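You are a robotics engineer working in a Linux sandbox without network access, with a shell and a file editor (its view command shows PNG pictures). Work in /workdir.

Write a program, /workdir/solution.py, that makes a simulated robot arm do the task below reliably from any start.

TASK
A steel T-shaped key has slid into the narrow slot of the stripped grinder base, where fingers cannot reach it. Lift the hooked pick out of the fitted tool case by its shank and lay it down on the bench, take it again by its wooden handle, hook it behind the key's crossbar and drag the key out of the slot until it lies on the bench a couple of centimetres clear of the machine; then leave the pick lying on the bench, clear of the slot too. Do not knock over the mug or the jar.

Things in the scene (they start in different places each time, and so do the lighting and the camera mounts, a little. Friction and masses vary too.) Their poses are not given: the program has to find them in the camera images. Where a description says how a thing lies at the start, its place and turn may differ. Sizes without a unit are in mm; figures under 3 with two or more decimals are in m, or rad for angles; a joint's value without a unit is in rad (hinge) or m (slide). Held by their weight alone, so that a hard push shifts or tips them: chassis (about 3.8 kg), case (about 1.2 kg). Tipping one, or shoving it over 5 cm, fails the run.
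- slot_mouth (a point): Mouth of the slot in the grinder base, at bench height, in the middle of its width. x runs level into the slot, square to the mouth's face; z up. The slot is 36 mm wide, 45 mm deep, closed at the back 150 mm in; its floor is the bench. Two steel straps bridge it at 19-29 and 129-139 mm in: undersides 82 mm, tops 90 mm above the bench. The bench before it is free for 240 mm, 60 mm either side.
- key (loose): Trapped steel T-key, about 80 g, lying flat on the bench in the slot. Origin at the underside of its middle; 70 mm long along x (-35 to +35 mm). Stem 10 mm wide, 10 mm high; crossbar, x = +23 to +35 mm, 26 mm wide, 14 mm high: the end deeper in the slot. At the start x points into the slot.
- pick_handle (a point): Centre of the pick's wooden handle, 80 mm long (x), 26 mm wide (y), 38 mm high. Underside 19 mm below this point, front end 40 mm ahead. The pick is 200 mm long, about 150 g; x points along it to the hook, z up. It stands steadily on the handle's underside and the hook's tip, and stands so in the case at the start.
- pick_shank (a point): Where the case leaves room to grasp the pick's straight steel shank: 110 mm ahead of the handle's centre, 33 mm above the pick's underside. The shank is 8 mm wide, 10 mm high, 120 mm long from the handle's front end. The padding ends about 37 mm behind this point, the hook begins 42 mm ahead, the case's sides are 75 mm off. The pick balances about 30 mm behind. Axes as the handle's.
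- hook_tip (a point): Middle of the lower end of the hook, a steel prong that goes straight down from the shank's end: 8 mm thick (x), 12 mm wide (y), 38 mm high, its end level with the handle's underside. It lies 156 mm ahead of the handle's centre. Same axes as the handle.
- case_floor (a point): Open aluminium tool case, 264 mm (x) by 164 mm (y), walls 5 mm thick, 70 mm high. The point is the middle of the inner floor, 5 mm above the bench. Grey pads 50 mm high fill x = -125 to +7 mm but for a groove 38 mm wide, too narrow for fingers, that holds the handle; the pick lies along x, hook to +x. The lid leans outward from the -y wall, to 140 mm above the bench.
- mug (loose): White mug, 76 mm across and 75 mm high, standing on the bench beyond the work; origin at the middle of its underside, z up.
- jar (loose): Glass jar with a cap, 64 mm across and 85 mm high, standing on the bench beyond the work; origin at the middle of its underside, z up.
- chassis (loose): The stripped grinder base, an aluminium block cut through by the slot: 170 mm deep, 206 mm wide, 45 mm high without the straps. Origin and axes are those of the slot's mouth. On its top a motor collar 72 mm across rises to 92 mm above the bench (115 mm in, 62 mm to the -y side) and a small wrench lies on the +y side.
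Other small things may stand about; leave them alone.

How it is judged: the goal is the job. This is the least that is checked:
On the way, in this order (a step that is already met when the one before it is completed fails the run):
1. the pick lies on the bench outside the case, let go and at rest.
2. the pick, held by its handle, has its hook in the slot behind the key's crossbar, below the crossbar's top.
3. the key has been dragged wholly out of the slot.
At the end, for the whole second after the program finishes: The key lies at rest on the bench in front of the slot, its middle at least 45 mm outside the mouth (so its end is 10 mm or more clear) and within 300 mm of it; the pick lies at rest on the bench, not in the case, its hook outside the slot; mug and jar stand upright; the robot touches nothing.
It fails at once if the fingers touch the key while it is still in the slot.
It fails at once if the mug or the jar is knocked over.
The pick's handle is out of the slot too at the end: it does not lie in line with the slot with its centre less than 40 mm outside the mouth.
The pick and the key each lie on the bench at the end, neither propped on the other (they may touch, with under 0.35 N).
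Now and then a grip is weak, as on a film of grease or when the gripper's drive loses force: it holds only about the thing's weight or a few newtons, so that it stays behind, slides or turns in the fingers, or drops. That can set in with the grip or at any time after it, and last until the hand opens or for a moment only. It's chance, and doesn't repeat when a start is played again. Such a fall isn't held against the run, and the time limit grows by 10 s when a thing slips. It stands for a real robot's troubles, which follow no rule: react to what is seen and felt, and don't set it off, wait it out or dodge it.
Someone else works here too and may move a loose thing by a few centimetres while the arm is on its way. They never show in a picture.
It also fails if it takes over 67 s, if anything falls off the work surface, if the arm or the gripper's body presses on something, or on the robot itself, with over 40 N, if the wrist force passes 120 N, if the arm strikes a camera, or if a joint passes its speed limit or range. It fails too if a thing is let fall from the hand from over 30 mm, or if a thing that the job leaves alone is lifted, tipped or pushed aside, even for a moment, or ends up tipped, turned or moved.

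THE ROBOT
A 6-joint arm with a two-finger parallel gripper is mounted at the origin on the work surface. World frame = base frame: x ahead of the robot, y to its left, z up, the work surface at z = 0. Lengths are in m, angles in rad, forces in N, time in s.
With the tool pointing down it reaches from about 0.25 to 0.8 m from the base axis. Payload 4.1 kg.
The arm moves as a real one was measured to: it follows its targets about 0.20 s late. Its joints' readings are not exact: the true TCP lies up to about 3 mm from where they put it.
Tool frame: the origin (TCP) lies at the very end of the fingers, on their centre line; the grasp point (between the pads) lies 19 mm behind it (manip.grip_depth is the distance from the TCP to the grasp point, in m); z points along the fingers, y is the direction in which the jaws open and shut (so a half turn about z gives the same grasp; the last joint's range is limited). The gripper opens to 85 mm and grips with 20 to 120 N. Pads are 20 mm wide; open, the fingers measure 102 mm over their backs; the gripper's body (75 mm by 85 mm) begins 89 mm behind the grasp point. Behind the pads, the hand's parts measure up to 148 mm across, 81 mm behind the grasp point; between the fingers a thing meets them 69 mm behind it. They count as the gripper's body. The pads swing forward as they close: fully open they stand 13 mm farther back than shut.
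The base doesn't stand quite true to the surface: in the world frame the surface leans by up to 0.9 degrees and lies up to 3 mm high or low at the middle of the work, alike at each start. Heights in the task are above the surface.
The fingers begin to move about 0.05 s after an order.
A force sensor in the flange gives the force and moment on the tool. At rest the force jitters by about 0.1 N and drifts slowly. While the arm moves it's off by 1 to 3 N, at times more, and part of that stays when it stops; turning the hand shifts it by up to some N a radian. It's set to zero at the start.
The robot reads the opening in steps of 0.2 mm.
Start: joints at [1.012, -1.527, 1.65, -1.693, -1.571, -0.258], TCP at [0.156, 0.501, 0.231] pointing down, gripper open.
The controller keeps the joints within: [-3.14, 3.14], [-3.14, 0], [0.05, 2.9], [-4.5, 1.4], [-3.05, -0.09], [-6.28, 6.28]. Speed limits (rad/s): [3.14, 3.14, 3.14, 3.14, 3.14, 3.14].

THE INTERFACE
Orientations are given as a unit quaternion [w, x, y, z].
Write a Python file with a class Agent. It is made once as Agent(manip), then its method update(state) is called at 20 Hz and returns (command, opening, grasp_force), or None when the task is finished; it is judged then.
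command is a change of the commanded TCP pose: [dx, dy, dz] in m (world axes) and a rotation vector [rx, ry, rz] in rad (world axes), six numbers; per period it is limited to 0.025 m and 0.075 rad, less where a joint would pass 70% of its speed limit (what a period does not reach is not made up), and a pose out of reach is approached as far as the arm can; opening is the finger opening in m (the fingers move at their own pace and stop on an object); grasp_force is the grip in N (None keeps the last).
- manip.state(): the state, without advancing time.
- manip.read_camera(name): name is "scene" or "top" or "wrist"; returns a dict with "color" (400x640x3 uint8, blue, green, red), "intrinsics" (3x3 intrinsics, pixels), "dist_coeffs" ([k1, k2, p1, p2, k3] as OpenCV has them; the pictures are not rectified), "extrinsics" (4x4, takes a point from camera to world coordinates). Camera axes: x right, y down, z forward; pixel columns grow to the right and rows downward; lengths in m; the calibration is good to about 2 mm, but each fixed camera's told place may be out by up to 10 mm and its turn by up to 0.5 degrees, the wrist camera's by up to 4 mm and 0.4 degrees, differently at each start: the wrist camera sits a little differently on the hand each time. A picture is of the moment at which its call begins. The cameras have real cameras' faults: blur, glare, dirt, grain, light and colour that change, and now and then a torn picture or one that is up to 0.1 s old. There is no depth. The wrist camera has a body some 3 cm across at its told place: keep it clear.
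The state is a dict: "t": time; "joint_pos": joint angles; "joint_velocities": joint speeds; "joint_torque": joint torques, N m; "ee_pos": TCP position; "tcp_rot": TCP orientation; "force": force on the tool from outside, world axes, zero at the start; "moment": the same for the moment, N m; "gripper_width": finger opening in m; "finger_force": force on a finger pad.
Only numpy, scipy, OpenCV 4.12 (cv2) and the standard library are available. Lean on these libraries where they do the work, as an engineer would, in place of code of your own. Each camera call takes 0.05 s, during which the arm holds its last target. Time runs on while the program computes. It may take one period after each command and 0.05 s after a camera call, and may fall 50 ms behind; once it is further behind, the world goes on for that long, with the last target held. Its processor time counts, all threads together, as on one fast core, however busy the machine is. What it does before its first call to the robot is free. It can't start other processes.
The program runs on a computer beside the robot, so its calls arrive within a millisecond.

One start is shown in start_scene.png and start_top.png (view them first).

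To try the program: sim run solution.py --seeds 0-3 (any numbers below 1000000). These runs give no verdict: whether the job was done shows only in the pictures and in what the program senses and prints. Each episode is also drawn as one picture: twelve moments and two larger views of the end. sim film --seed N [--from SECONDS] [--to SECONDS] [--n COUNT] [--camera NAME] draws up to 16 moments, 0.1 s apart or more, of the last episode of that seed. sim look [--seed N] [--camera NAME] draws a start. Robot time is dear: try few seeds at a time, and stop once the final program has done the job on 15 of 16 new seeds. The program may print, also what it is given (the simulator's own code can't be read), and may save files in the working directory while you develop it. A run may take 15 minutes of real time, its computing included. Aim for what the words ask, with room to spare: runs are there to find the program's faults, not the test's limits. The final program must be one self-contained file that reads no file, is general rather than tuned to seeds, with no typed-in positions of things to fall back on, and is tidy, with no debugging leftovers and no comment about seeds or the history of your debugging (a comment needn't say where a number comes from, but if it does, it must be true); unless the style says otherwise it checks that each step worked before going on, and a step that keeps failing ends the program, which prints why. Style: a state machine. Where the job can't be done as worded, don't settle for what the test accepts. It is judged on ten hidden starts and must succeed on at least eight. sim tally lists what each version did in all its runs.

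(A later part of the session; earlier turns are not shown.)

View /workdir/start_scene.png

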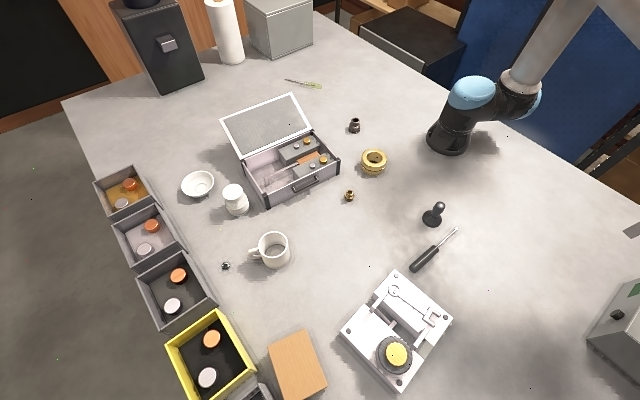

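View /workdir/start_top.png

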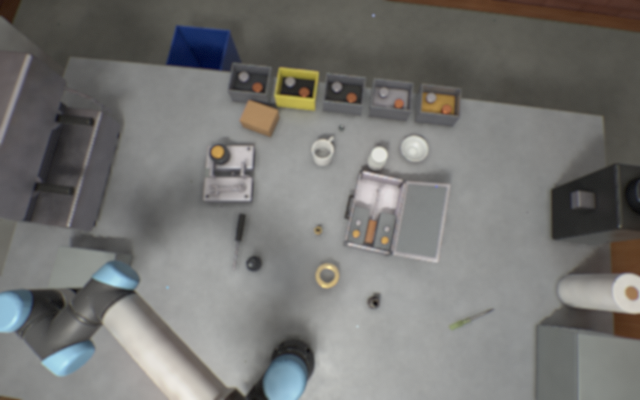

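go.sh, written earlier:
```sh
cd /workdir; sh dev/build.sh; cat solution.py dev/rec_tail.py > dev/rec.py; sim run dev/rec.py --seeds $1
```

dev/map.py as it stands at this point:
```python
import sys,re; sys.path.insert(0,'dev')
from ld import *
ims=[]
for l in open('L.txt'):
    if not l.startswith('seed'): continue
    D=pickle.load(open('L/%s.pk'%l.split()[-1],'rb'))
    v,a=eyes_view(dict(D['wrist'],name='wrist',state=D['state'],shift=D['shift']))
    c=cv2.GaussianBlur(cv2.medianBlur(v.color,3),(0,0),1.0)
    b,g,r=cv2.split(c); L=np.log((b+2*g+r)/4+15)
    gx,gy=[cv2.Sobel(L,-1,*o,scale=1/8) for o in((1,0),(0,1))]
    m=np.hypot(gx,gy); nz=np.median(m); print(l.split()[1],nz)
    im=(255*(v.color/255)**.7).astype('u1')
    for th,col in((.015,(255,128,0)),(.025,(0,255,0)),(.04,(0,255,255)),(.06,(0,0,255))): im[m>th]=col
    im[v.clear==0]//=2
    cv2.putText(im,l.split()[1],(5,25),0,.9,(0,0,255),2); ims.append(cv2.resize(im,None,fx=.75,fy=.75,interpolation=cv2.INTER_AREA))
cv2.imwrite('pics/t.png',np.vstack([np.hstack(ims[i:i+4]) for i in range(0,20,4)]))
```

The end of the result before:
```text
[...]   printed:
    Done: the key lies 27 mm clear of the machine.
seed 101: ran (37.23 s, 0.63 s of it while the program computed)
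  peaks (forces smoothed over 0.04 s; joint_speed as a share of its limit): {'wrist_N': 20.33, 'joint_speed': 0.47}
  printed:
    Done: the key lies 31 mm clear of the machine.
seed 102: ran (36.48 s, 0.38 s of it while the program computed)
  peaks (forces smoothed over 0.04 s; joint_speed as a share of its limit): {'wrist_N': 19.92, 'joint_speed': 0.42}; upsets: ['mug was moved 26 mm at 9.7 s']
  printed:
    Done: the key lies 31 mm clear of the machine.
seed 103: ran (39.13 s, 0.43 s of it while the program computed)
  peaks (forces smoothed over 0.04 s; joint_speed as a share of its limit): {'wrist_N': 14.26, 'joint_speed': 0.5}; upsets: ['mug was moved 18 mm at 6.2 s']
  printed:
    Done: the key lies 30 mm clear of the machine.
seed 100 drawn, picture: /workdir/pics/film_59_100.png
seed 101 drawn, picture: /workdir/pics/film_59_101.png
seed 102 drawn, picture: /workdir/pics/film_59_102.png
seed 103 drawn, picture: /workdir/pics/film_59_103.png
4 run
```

```bash
cd /workdir; sim film --seed 101 --n 2 --camera scene; python3 -c "
import cv2,glob,os
f=max(glob.glob('pics/part*'),key=os.path.getmtime);print(f,cv2.imread(f).shape)"; sim run solution.py --seeds 104-107 | grep -v -E '^ +[0-9.]+ s  [a-z_]+$' | cut -c1-200
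```

```text
picture: /workdir/pics/part_1_101.png
pics/part_1_101.png (450, 1200, 3)
seed 104: ran (34.57 s, 0.52 s of it while the program computed)
  peaks (forces smoothed over 0.04 s; joint_speed as a share of its limit): {'wrist_N': 16.75, 'joint_speed': 0.33}
  printed:
    Done: the key lies 28 mm clear of the machine.
seed 105: ran (34.26 s, 0.51 s of it while the program computed)
  peaks (forces smoothed over 0.04 s; joint_speed as a share of its limit): {'wrist_N': 19.51, 'joint_speed': 0.33}
  printed:
    Done: the key lies 27 mm clear of the machine.
seed 106: ran (38.1 s, 0.65 s of it while the program computed)
  peaks (forces smoothed over 0.04 s; joint_speed as a share of its limit): {'wrist_N': 18.72, 'joint_speed': 0.42}
  printed:
    Done: the key lies 30 mm clear of the machine.
seed 107: ran (37.99 s, 0.59 s of it while the program computed)
  peaks (forces smoothed over 0.04 s; joint_speed as a share of its limit): {'wrist_N': 35.07, 'joint_speed': 0.46}
  printed:
    Done: the key lies 31 mm clear of the machine.
seed 104 drawn, picture: /workdir/pics/film_63_104.png
seed 105 drawn, picture: /workdir/pics/film_63_105.png
seed 106 drawn, picture: /workdir/pics/film_63_106.png
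seed 107 drawn, picture: /workdir/pics/film_63_107.png
4 run
```

```bash
cd /workdir; cat > dev/chk.py <<'E'
import sys,subprocess,cv2,numpy as np
out=[]
for s in sys.argv[1:]:
    f=subprocess.run(['sim','film','--seed',s,'--n','2','--camera','scene'],capture_output=True,text=True).stdout.split()[-1]
    im=cv2.imread(f); a,b=im[:,:600],im[:,600:]
    g=lambda x:cv2.cvtColor(x,6)
    o=cv2.resize(cv2.merge([g(b),g(b),g(a)])[70:430,110:520],None,fx=1.2,fy=1.2,interpolation=cv2.INTER_CUBIC)
    cv2.putText(o,s,(5,25),0,.9,(0,255,255),2)
    out.append(o)
while len(out)%4: out.append(0*out[0])
cv2.imwrite('pics/t.png',np.vstack([np.hstack(out[i:i+4]) for i in range(0,len(out),4)]))
E
python3 dev/chk.py 100 101 102 103 104 105 106 107
```

View /workdir/pics/t.png

View /workdir/pics/film_63_107.png

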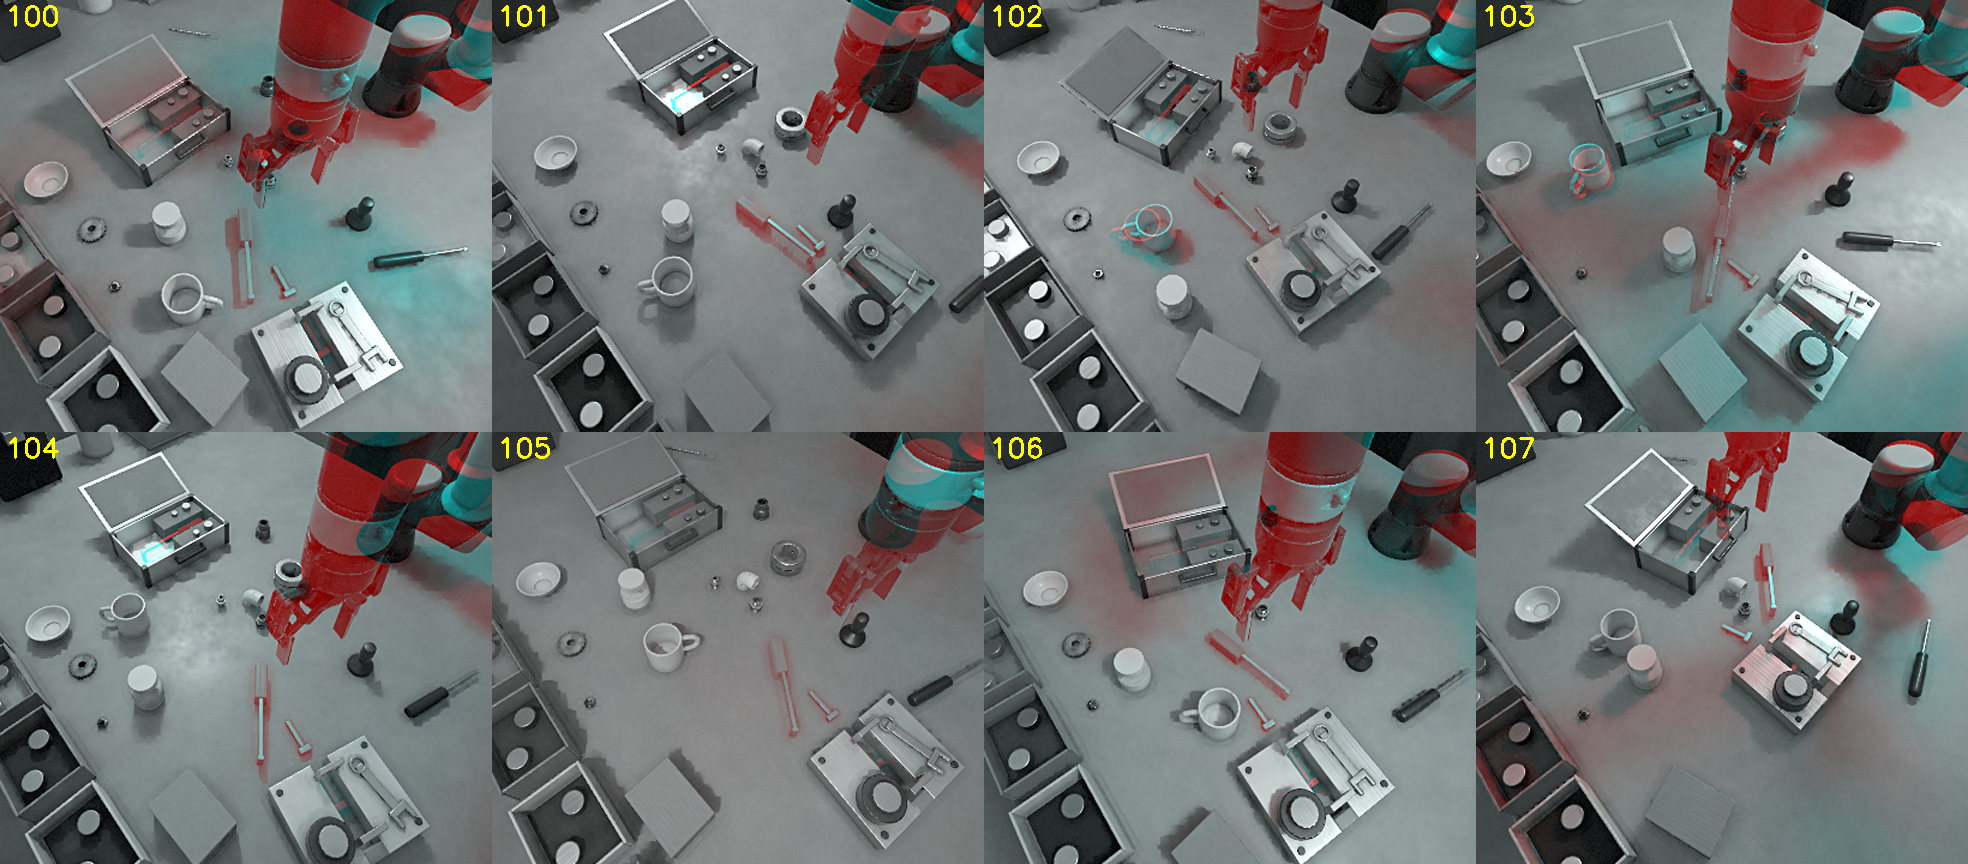

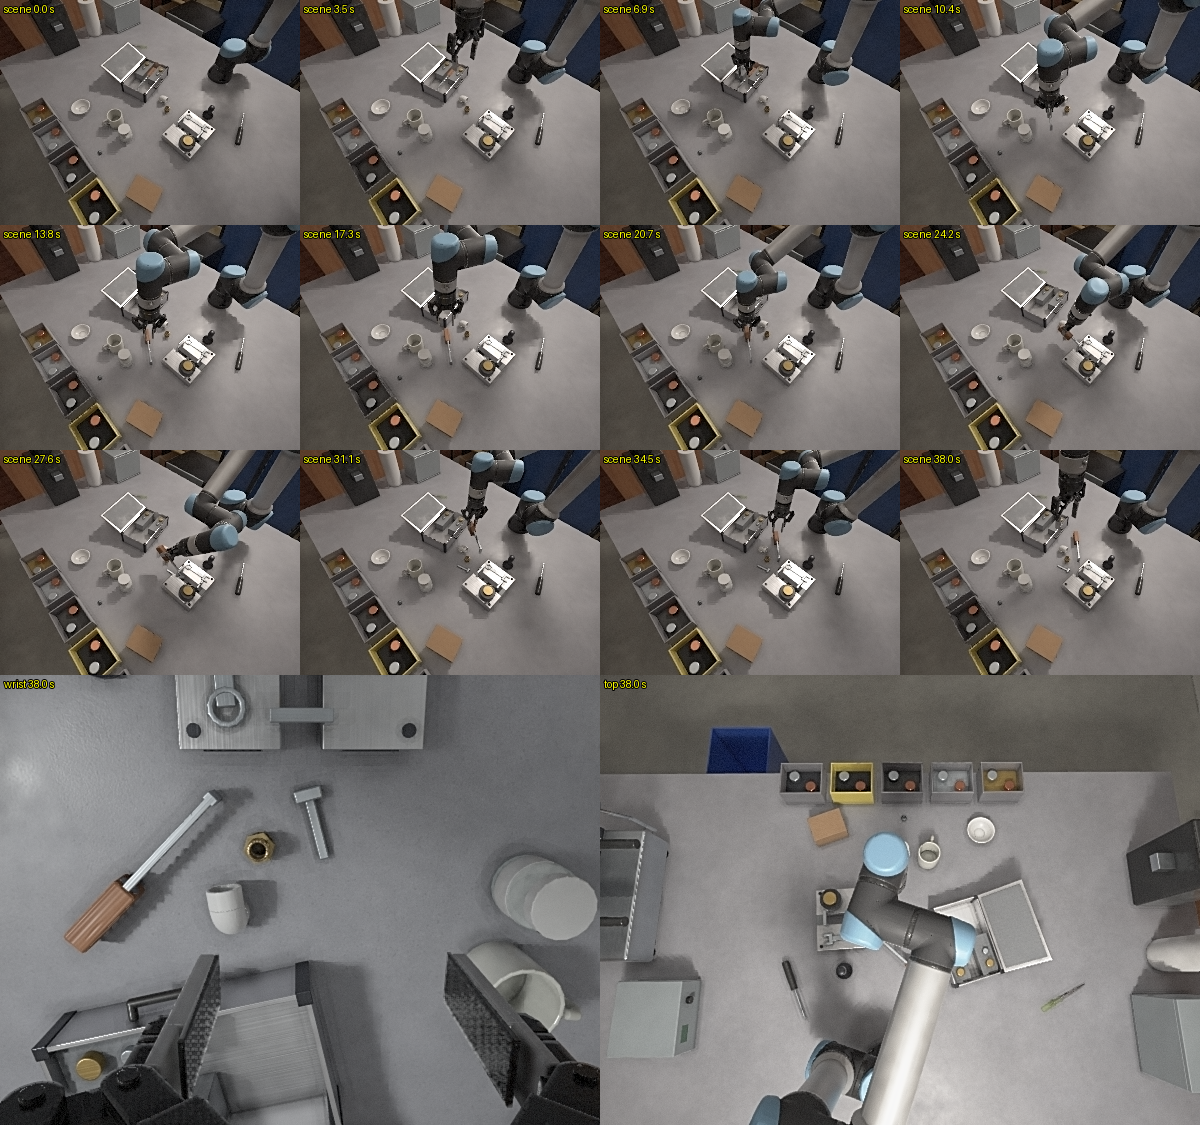

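```bash
cd /workdir && md5sum solution.py && cat dev/go.sh dev/chk.py && sim run solution.py --seeds 108-111 | grep -v -E '^ +[0-9.]+ s  [a-z_]+$' | cut -c1-200
```

```text
263be67fba791ddef2d9571165fcff3f  solution.py
cd /workdir; sh dev/build.sh; cat solution.py dev/rec_tail.py > dev/rec.py; sim run dev/rec.py --seeds $1
import sys,subprocess,cv2,numpy as np
out=[]
for s in sys.argv[1:]:
    f=subprocess.run(['sim','film','--seed',s,'--n','2','--camera','scene'],capture_output=True,text=True).stdout.split()[-1]
    im=cv2.imread(f); a,b=im[:,:600],im[:,600:]
    g=lambda x:cv2.cvtColor(x,6)
    o=cv2.resize(cv2.merge([g(b),g(b),g(a)])[70:430,110:520],None,fx=1.2,fy=1.2,interpolation=cv2.INTER_CUBIC)
    cv2.putText(o,s,(5,25),0,.9,(0,255,255),2)
    out.append(o)
while len(out)%4: out.append(0*out[0])
cv2.imwrite('pics/t.png',np.vstack([np.hstack(out[i:i+4]) for i in range(0,len(out),4)]))
seed 108: ran (42.98 s, 0.38 s of it while the program computed)
  peaks (forces smoothed over 0.04 s; joint_speed as a share of its limit): {'wrist_N': 19.31, 'joint_speed': 0.35}; upsets: ['mug was moved 27 mm at 18.0 s']
  printed:
      8.5 s  setback: the pick slipped when lifted by its shank
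    Done: the key lies 30 mm clear of the machine.
seed 109: ran (34.44 s, 0.49 s of it while the program computed)
  peaks (forces smoothed over 0.04 s; joint_speed as a share of its limit): {'wrist_N': 14.58, 'joint_speed': 0.41}
  printed:
    Done: the key lies 28 mm clear of the machine.
seed 110: ran (34.42 s, 0.47 s of it while the program computed)
  peaks (forces smoothed over 0.04 s; joint_speed as a share of its limit): {'wrist_N': 14.11, 'joint_speed': 0.37}
  printed:
    Done: the key lies 29 mm clear of the machine.
seed 111: ran (42.43 s, 0.38 s of it while the program computed)
  peaks (forces smoothed over 0.04 s; joint_speed as a share of its limit): {'wrist_N': 18.12, 'joint_speed': 0.36}
  printed:
     24.0 s  setback: the pick slipped or the key jammed while dragging
    Done: the key lies 28 mm clear of the machine.
seed 108 drawn, picture: /workdir/pics/film_67_108.png
seed 109 drawn, picture: /workdir/pics/film_67_109.png
seed 110 drawn, picture: /workdir/pics/film_67_110.png
seed 111 drawn, picture: /workdir/pics/film_67_111.png
4 run
```

```bash
cd /workdir && sim run solution.py --seeds 112-115 | grep -v -E '^ +[0-9.]+ s  [a-z_]+$' | cut -c1-200; python3 dev/chk.py 108 109 110 111 112 113 114 115
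```

View /workdir/pics/film_67_111.png

View /workdir/pics/film_67_108.png

```text
seed 112: ran (38.26 s, 0.66 s of it while the program computed)
  peaks (forces smoothed over 0.04 s; joint_speed as a share of its limit): {'wrist_N': 29.13, 'joint_speed': 0.49}
  printed:
    Done: the key lies 29 mm clear of the machine.
seed 113: ran (41.66 s, 0.51 s of it while the program computed)
  peaks (forces smoothed over 0.04 s; joint_speed as a share of its limit): {'wrist_N': 16.32, 'joint_speed': 0.48}
  printed:
    Done: the key lies 32 mm clear of the machine.
seed 114: ran (34.56 s, 0.41 s of it while the program computed)
  peaks (forces smoothed over 0.04 s; joint_speed as a share of its limit): {'wrist_N': 14.37, 'joint_speed': 0.37}
  printed:
    Done: the key lies 28 mm clear of the machine.
seed 115: ran (38.07 s, 0.52 s of it while the program computed)
  peaks (forces smoothed over 0.04 s; joint_speed as a share of its limit): {'wrist_N': 19.13, 'joint_speed': 0.49}
  printed:
    Done: the key lies 27 mm clear of the machine.
seed 112 drawn, picture: /workdir/pics/film_71_112.png
seed 113 drawn, picture: /workdir/pics/film_71_113.png
seed 114 drawn, picture: /workdir/pics/film_71_114.png
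seed 115 drawn, picture: /workdir/pics/film_71_115.png
4 run
```

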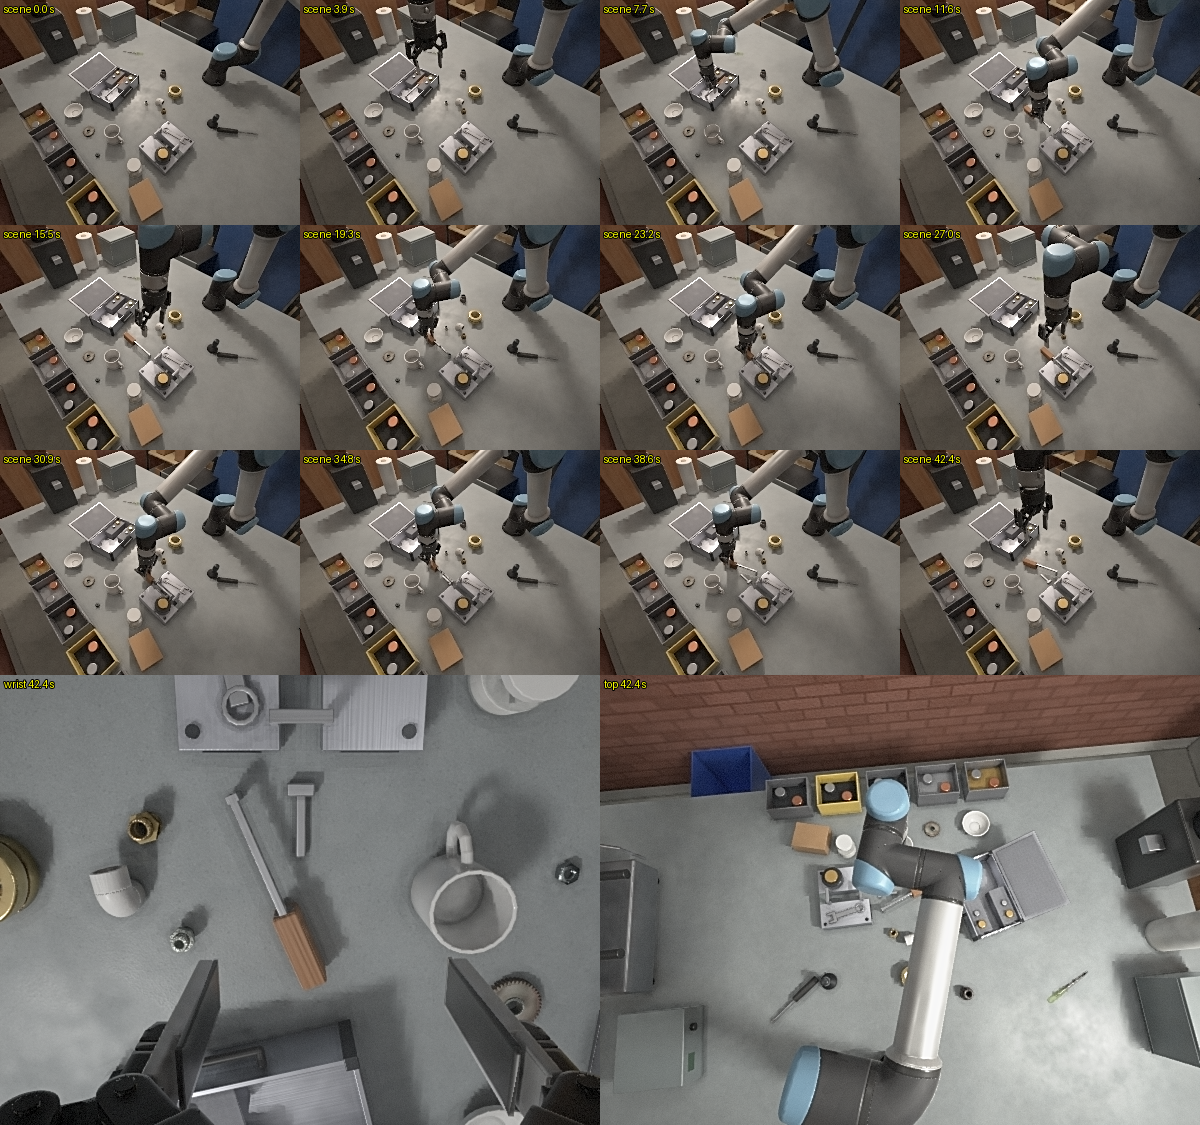

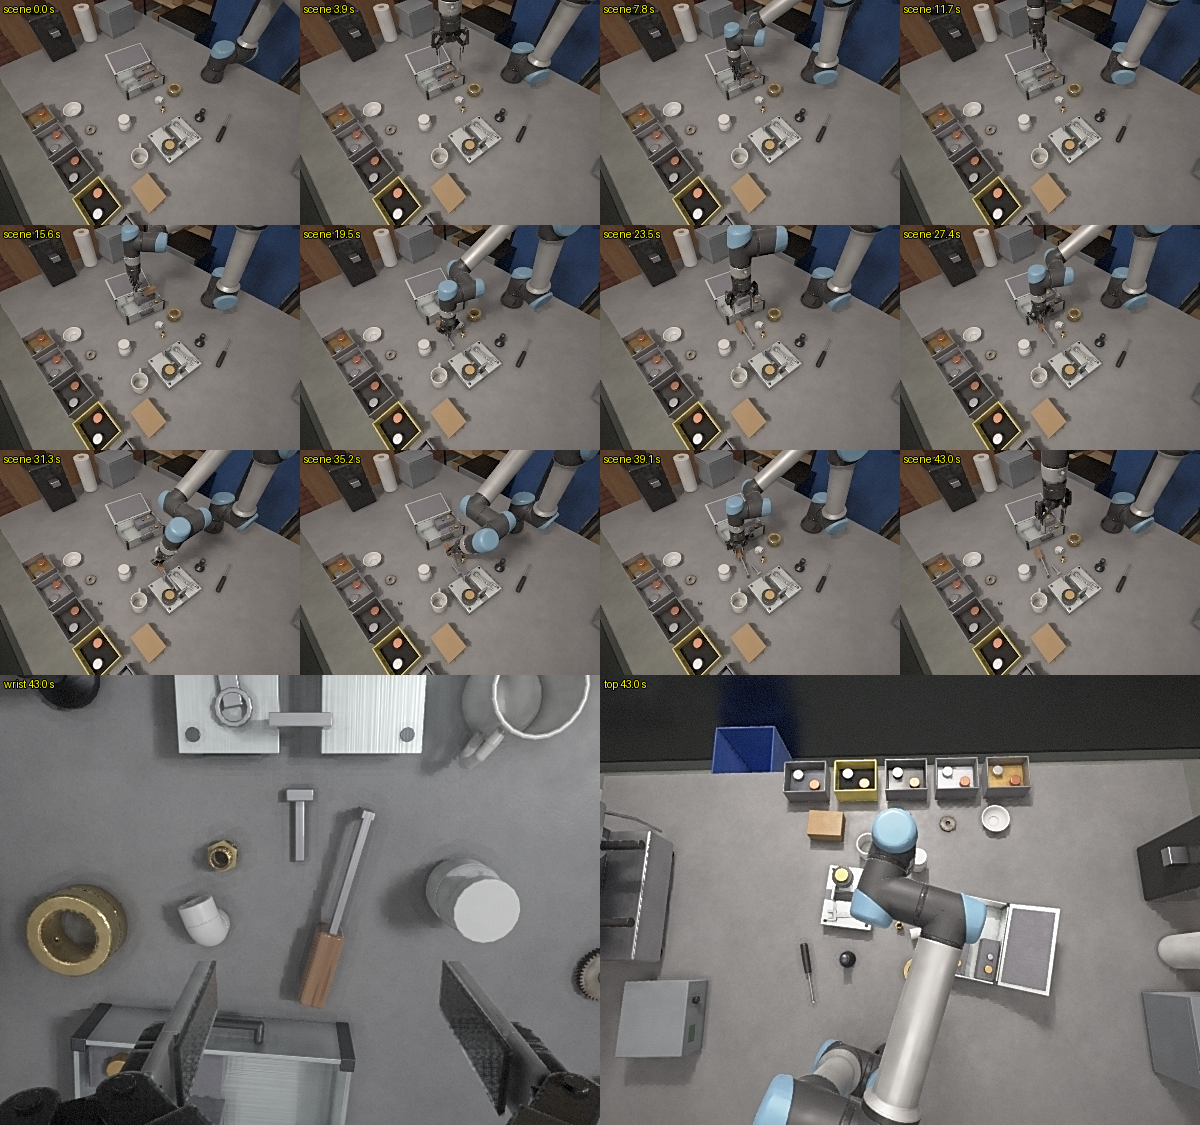

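View /workdir/pics/t.png

View /workdir/pics/film_71_112.png

```bash
cd /workdir && sim tally | tail -30 | cut -c1-220; md5sum solution.py; grep -n -i -E 'seed|debug|open\(|print\(' solution.py
```

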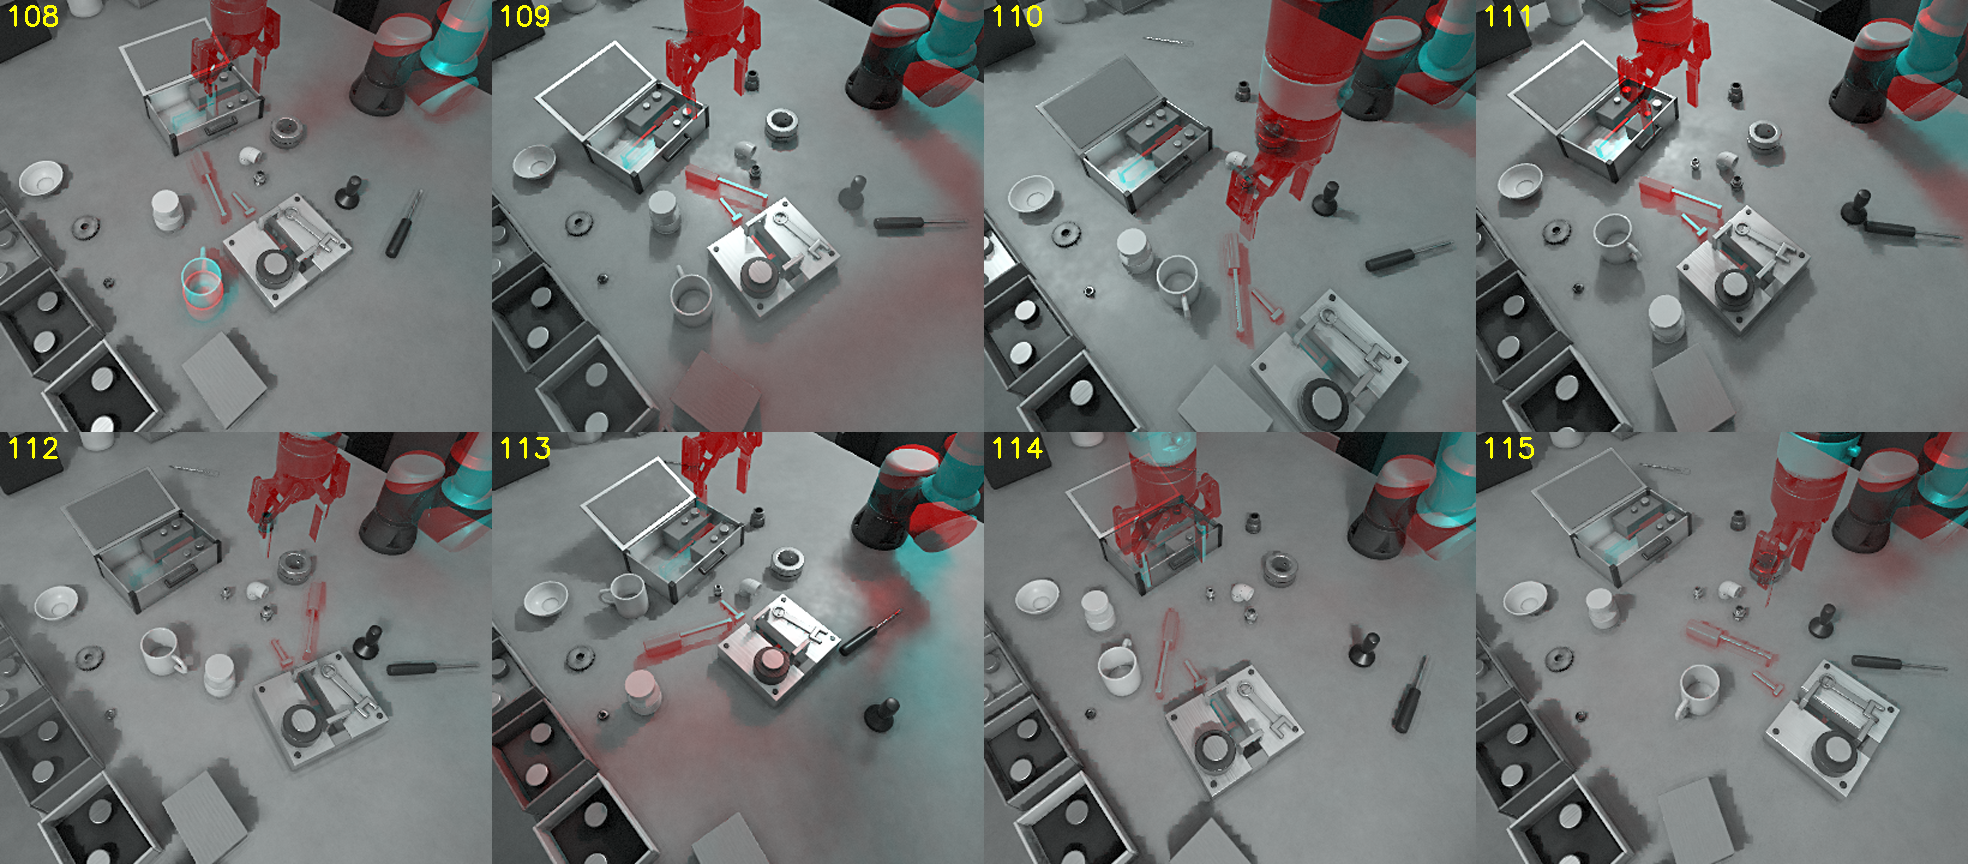

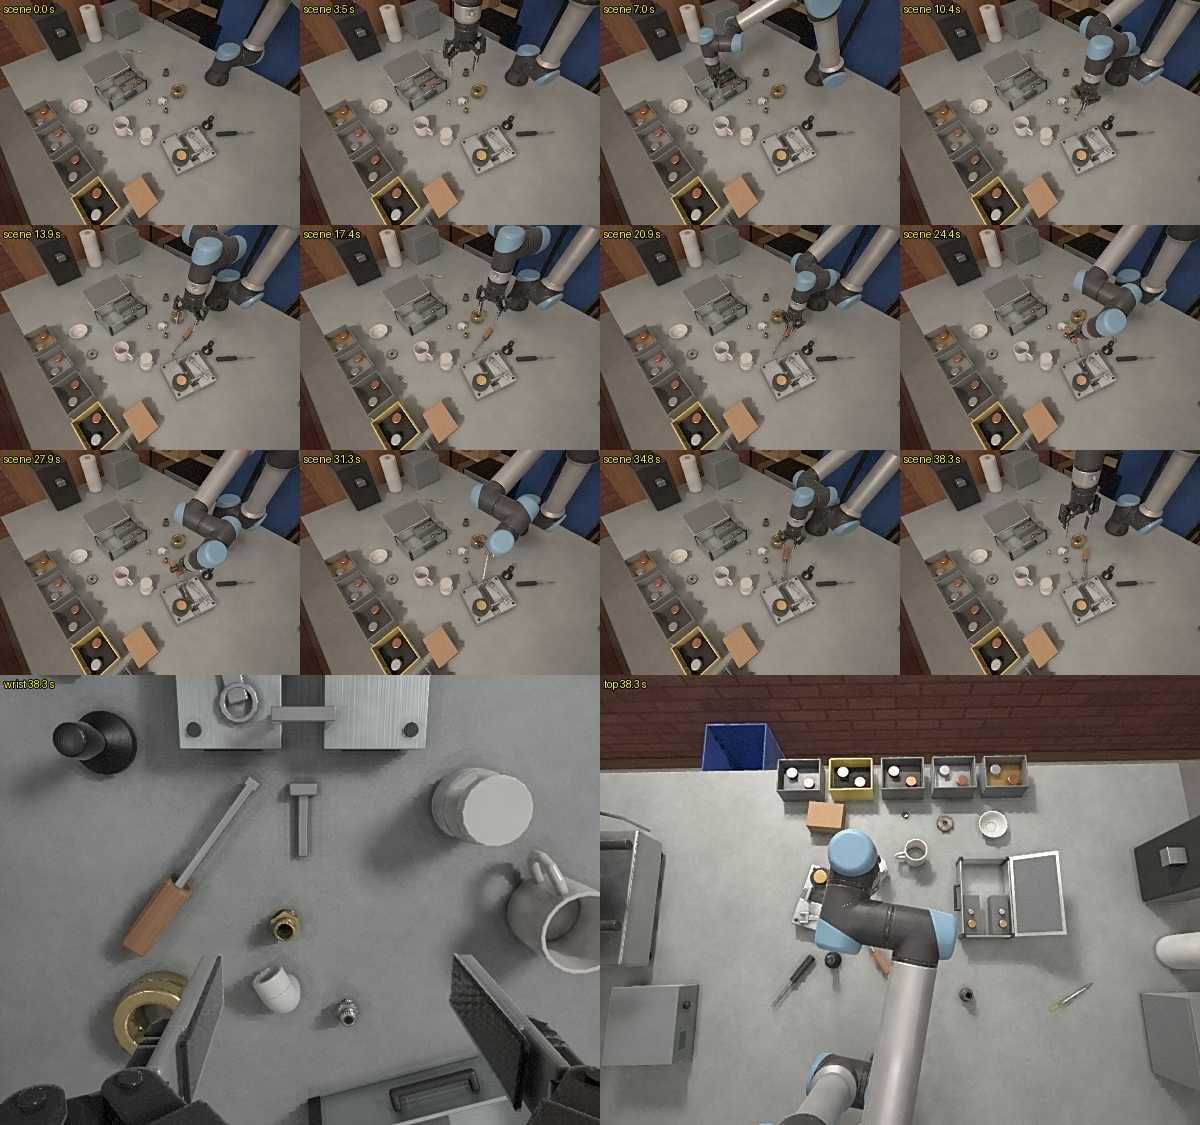

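```text
versions 1-2: 9 runs
version 3, dev/rec.py: 2 runs, on seeds 0-1; peak wrist force 4 N, highest fall 0 mm, largest shift of a thing to be left alone 0 mm
version 4, dev/rec.py: 2 runs, on seeds 0-1; peak wrist force 68 N, highest fall 24 mm, largest shift of a thing to be left alone 69 mm
version 5, dev/rec.py: 2 runs, on seeds 0-1; peak wrist force 68 N, highest fall 24 mm, largest shift of a thing to be left alone 92 mm
version 6, dev/lane.py: 20 runs, on seeds 0-19; peak wrist force 2 N, highest fall 0 mm, largest shift of a thing to be left alone 0 mm
version 7, dev/rec.py: 3 runs, on seeds 0-1,11; peak wrist force 31 N, highest fall 0 mm, largest shift of a thing to be left alone 0 mm
version 8, dev/rec.py: 5 runs, on seeds 2-4,10-11; peak wrist force 31 N, highest fall 0 mm, largest shift of a thing to be left alone 0 mm
version 9, dev/rec.py: 2 runs, on seeds 10-11; peak wrist force 21 N, highest fall 0 mm, largest shift of a thing to be left alone 0 mm
version 10, dev/rec.py: 4 runs, on seeds 20-23; peak wrist force 46 N, highest fall 0 mm, largest shift of a thing to be left alone 0 mm
version 11, dev/rec.py: 4 runs, on seeds 20-21,24-25; peak wrist force 18 N, highest fall 0 mm, largest shift of a thing to be left alone 0 mm
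version 12, dev/fault.py: 1 runs, on seeds 4; peak wrist force 21 N, highest fall 0 mm, largest shift of a thing to be left alone 0 mm
version 13, dev/fault.py: 1 runs, on seeds 6; peak wrist force 16 N, highest fall 0 mm, largest shift of a thing to be left alone 0 mm
version 14, solution.py as it stands: 16 runs, on seeds 100-115; peak wrist force 35 N, highest fall 0 mm, largest shift of a thing to be left alone 0 mm
263be67fba791ddef2d9571165fcff3f  solution.py
619:                print(f"{self.arm.time:5.1f} s  {state.__name__}")
622:            print(f"Giving up: {failure}.")
626:        print(f"{self.arm.time:5.1f} s  setback: {reason}")
797:        print(f"Done: the key lies {self.key_clearance() / MM:.0f} mm clear of the machine.")
```

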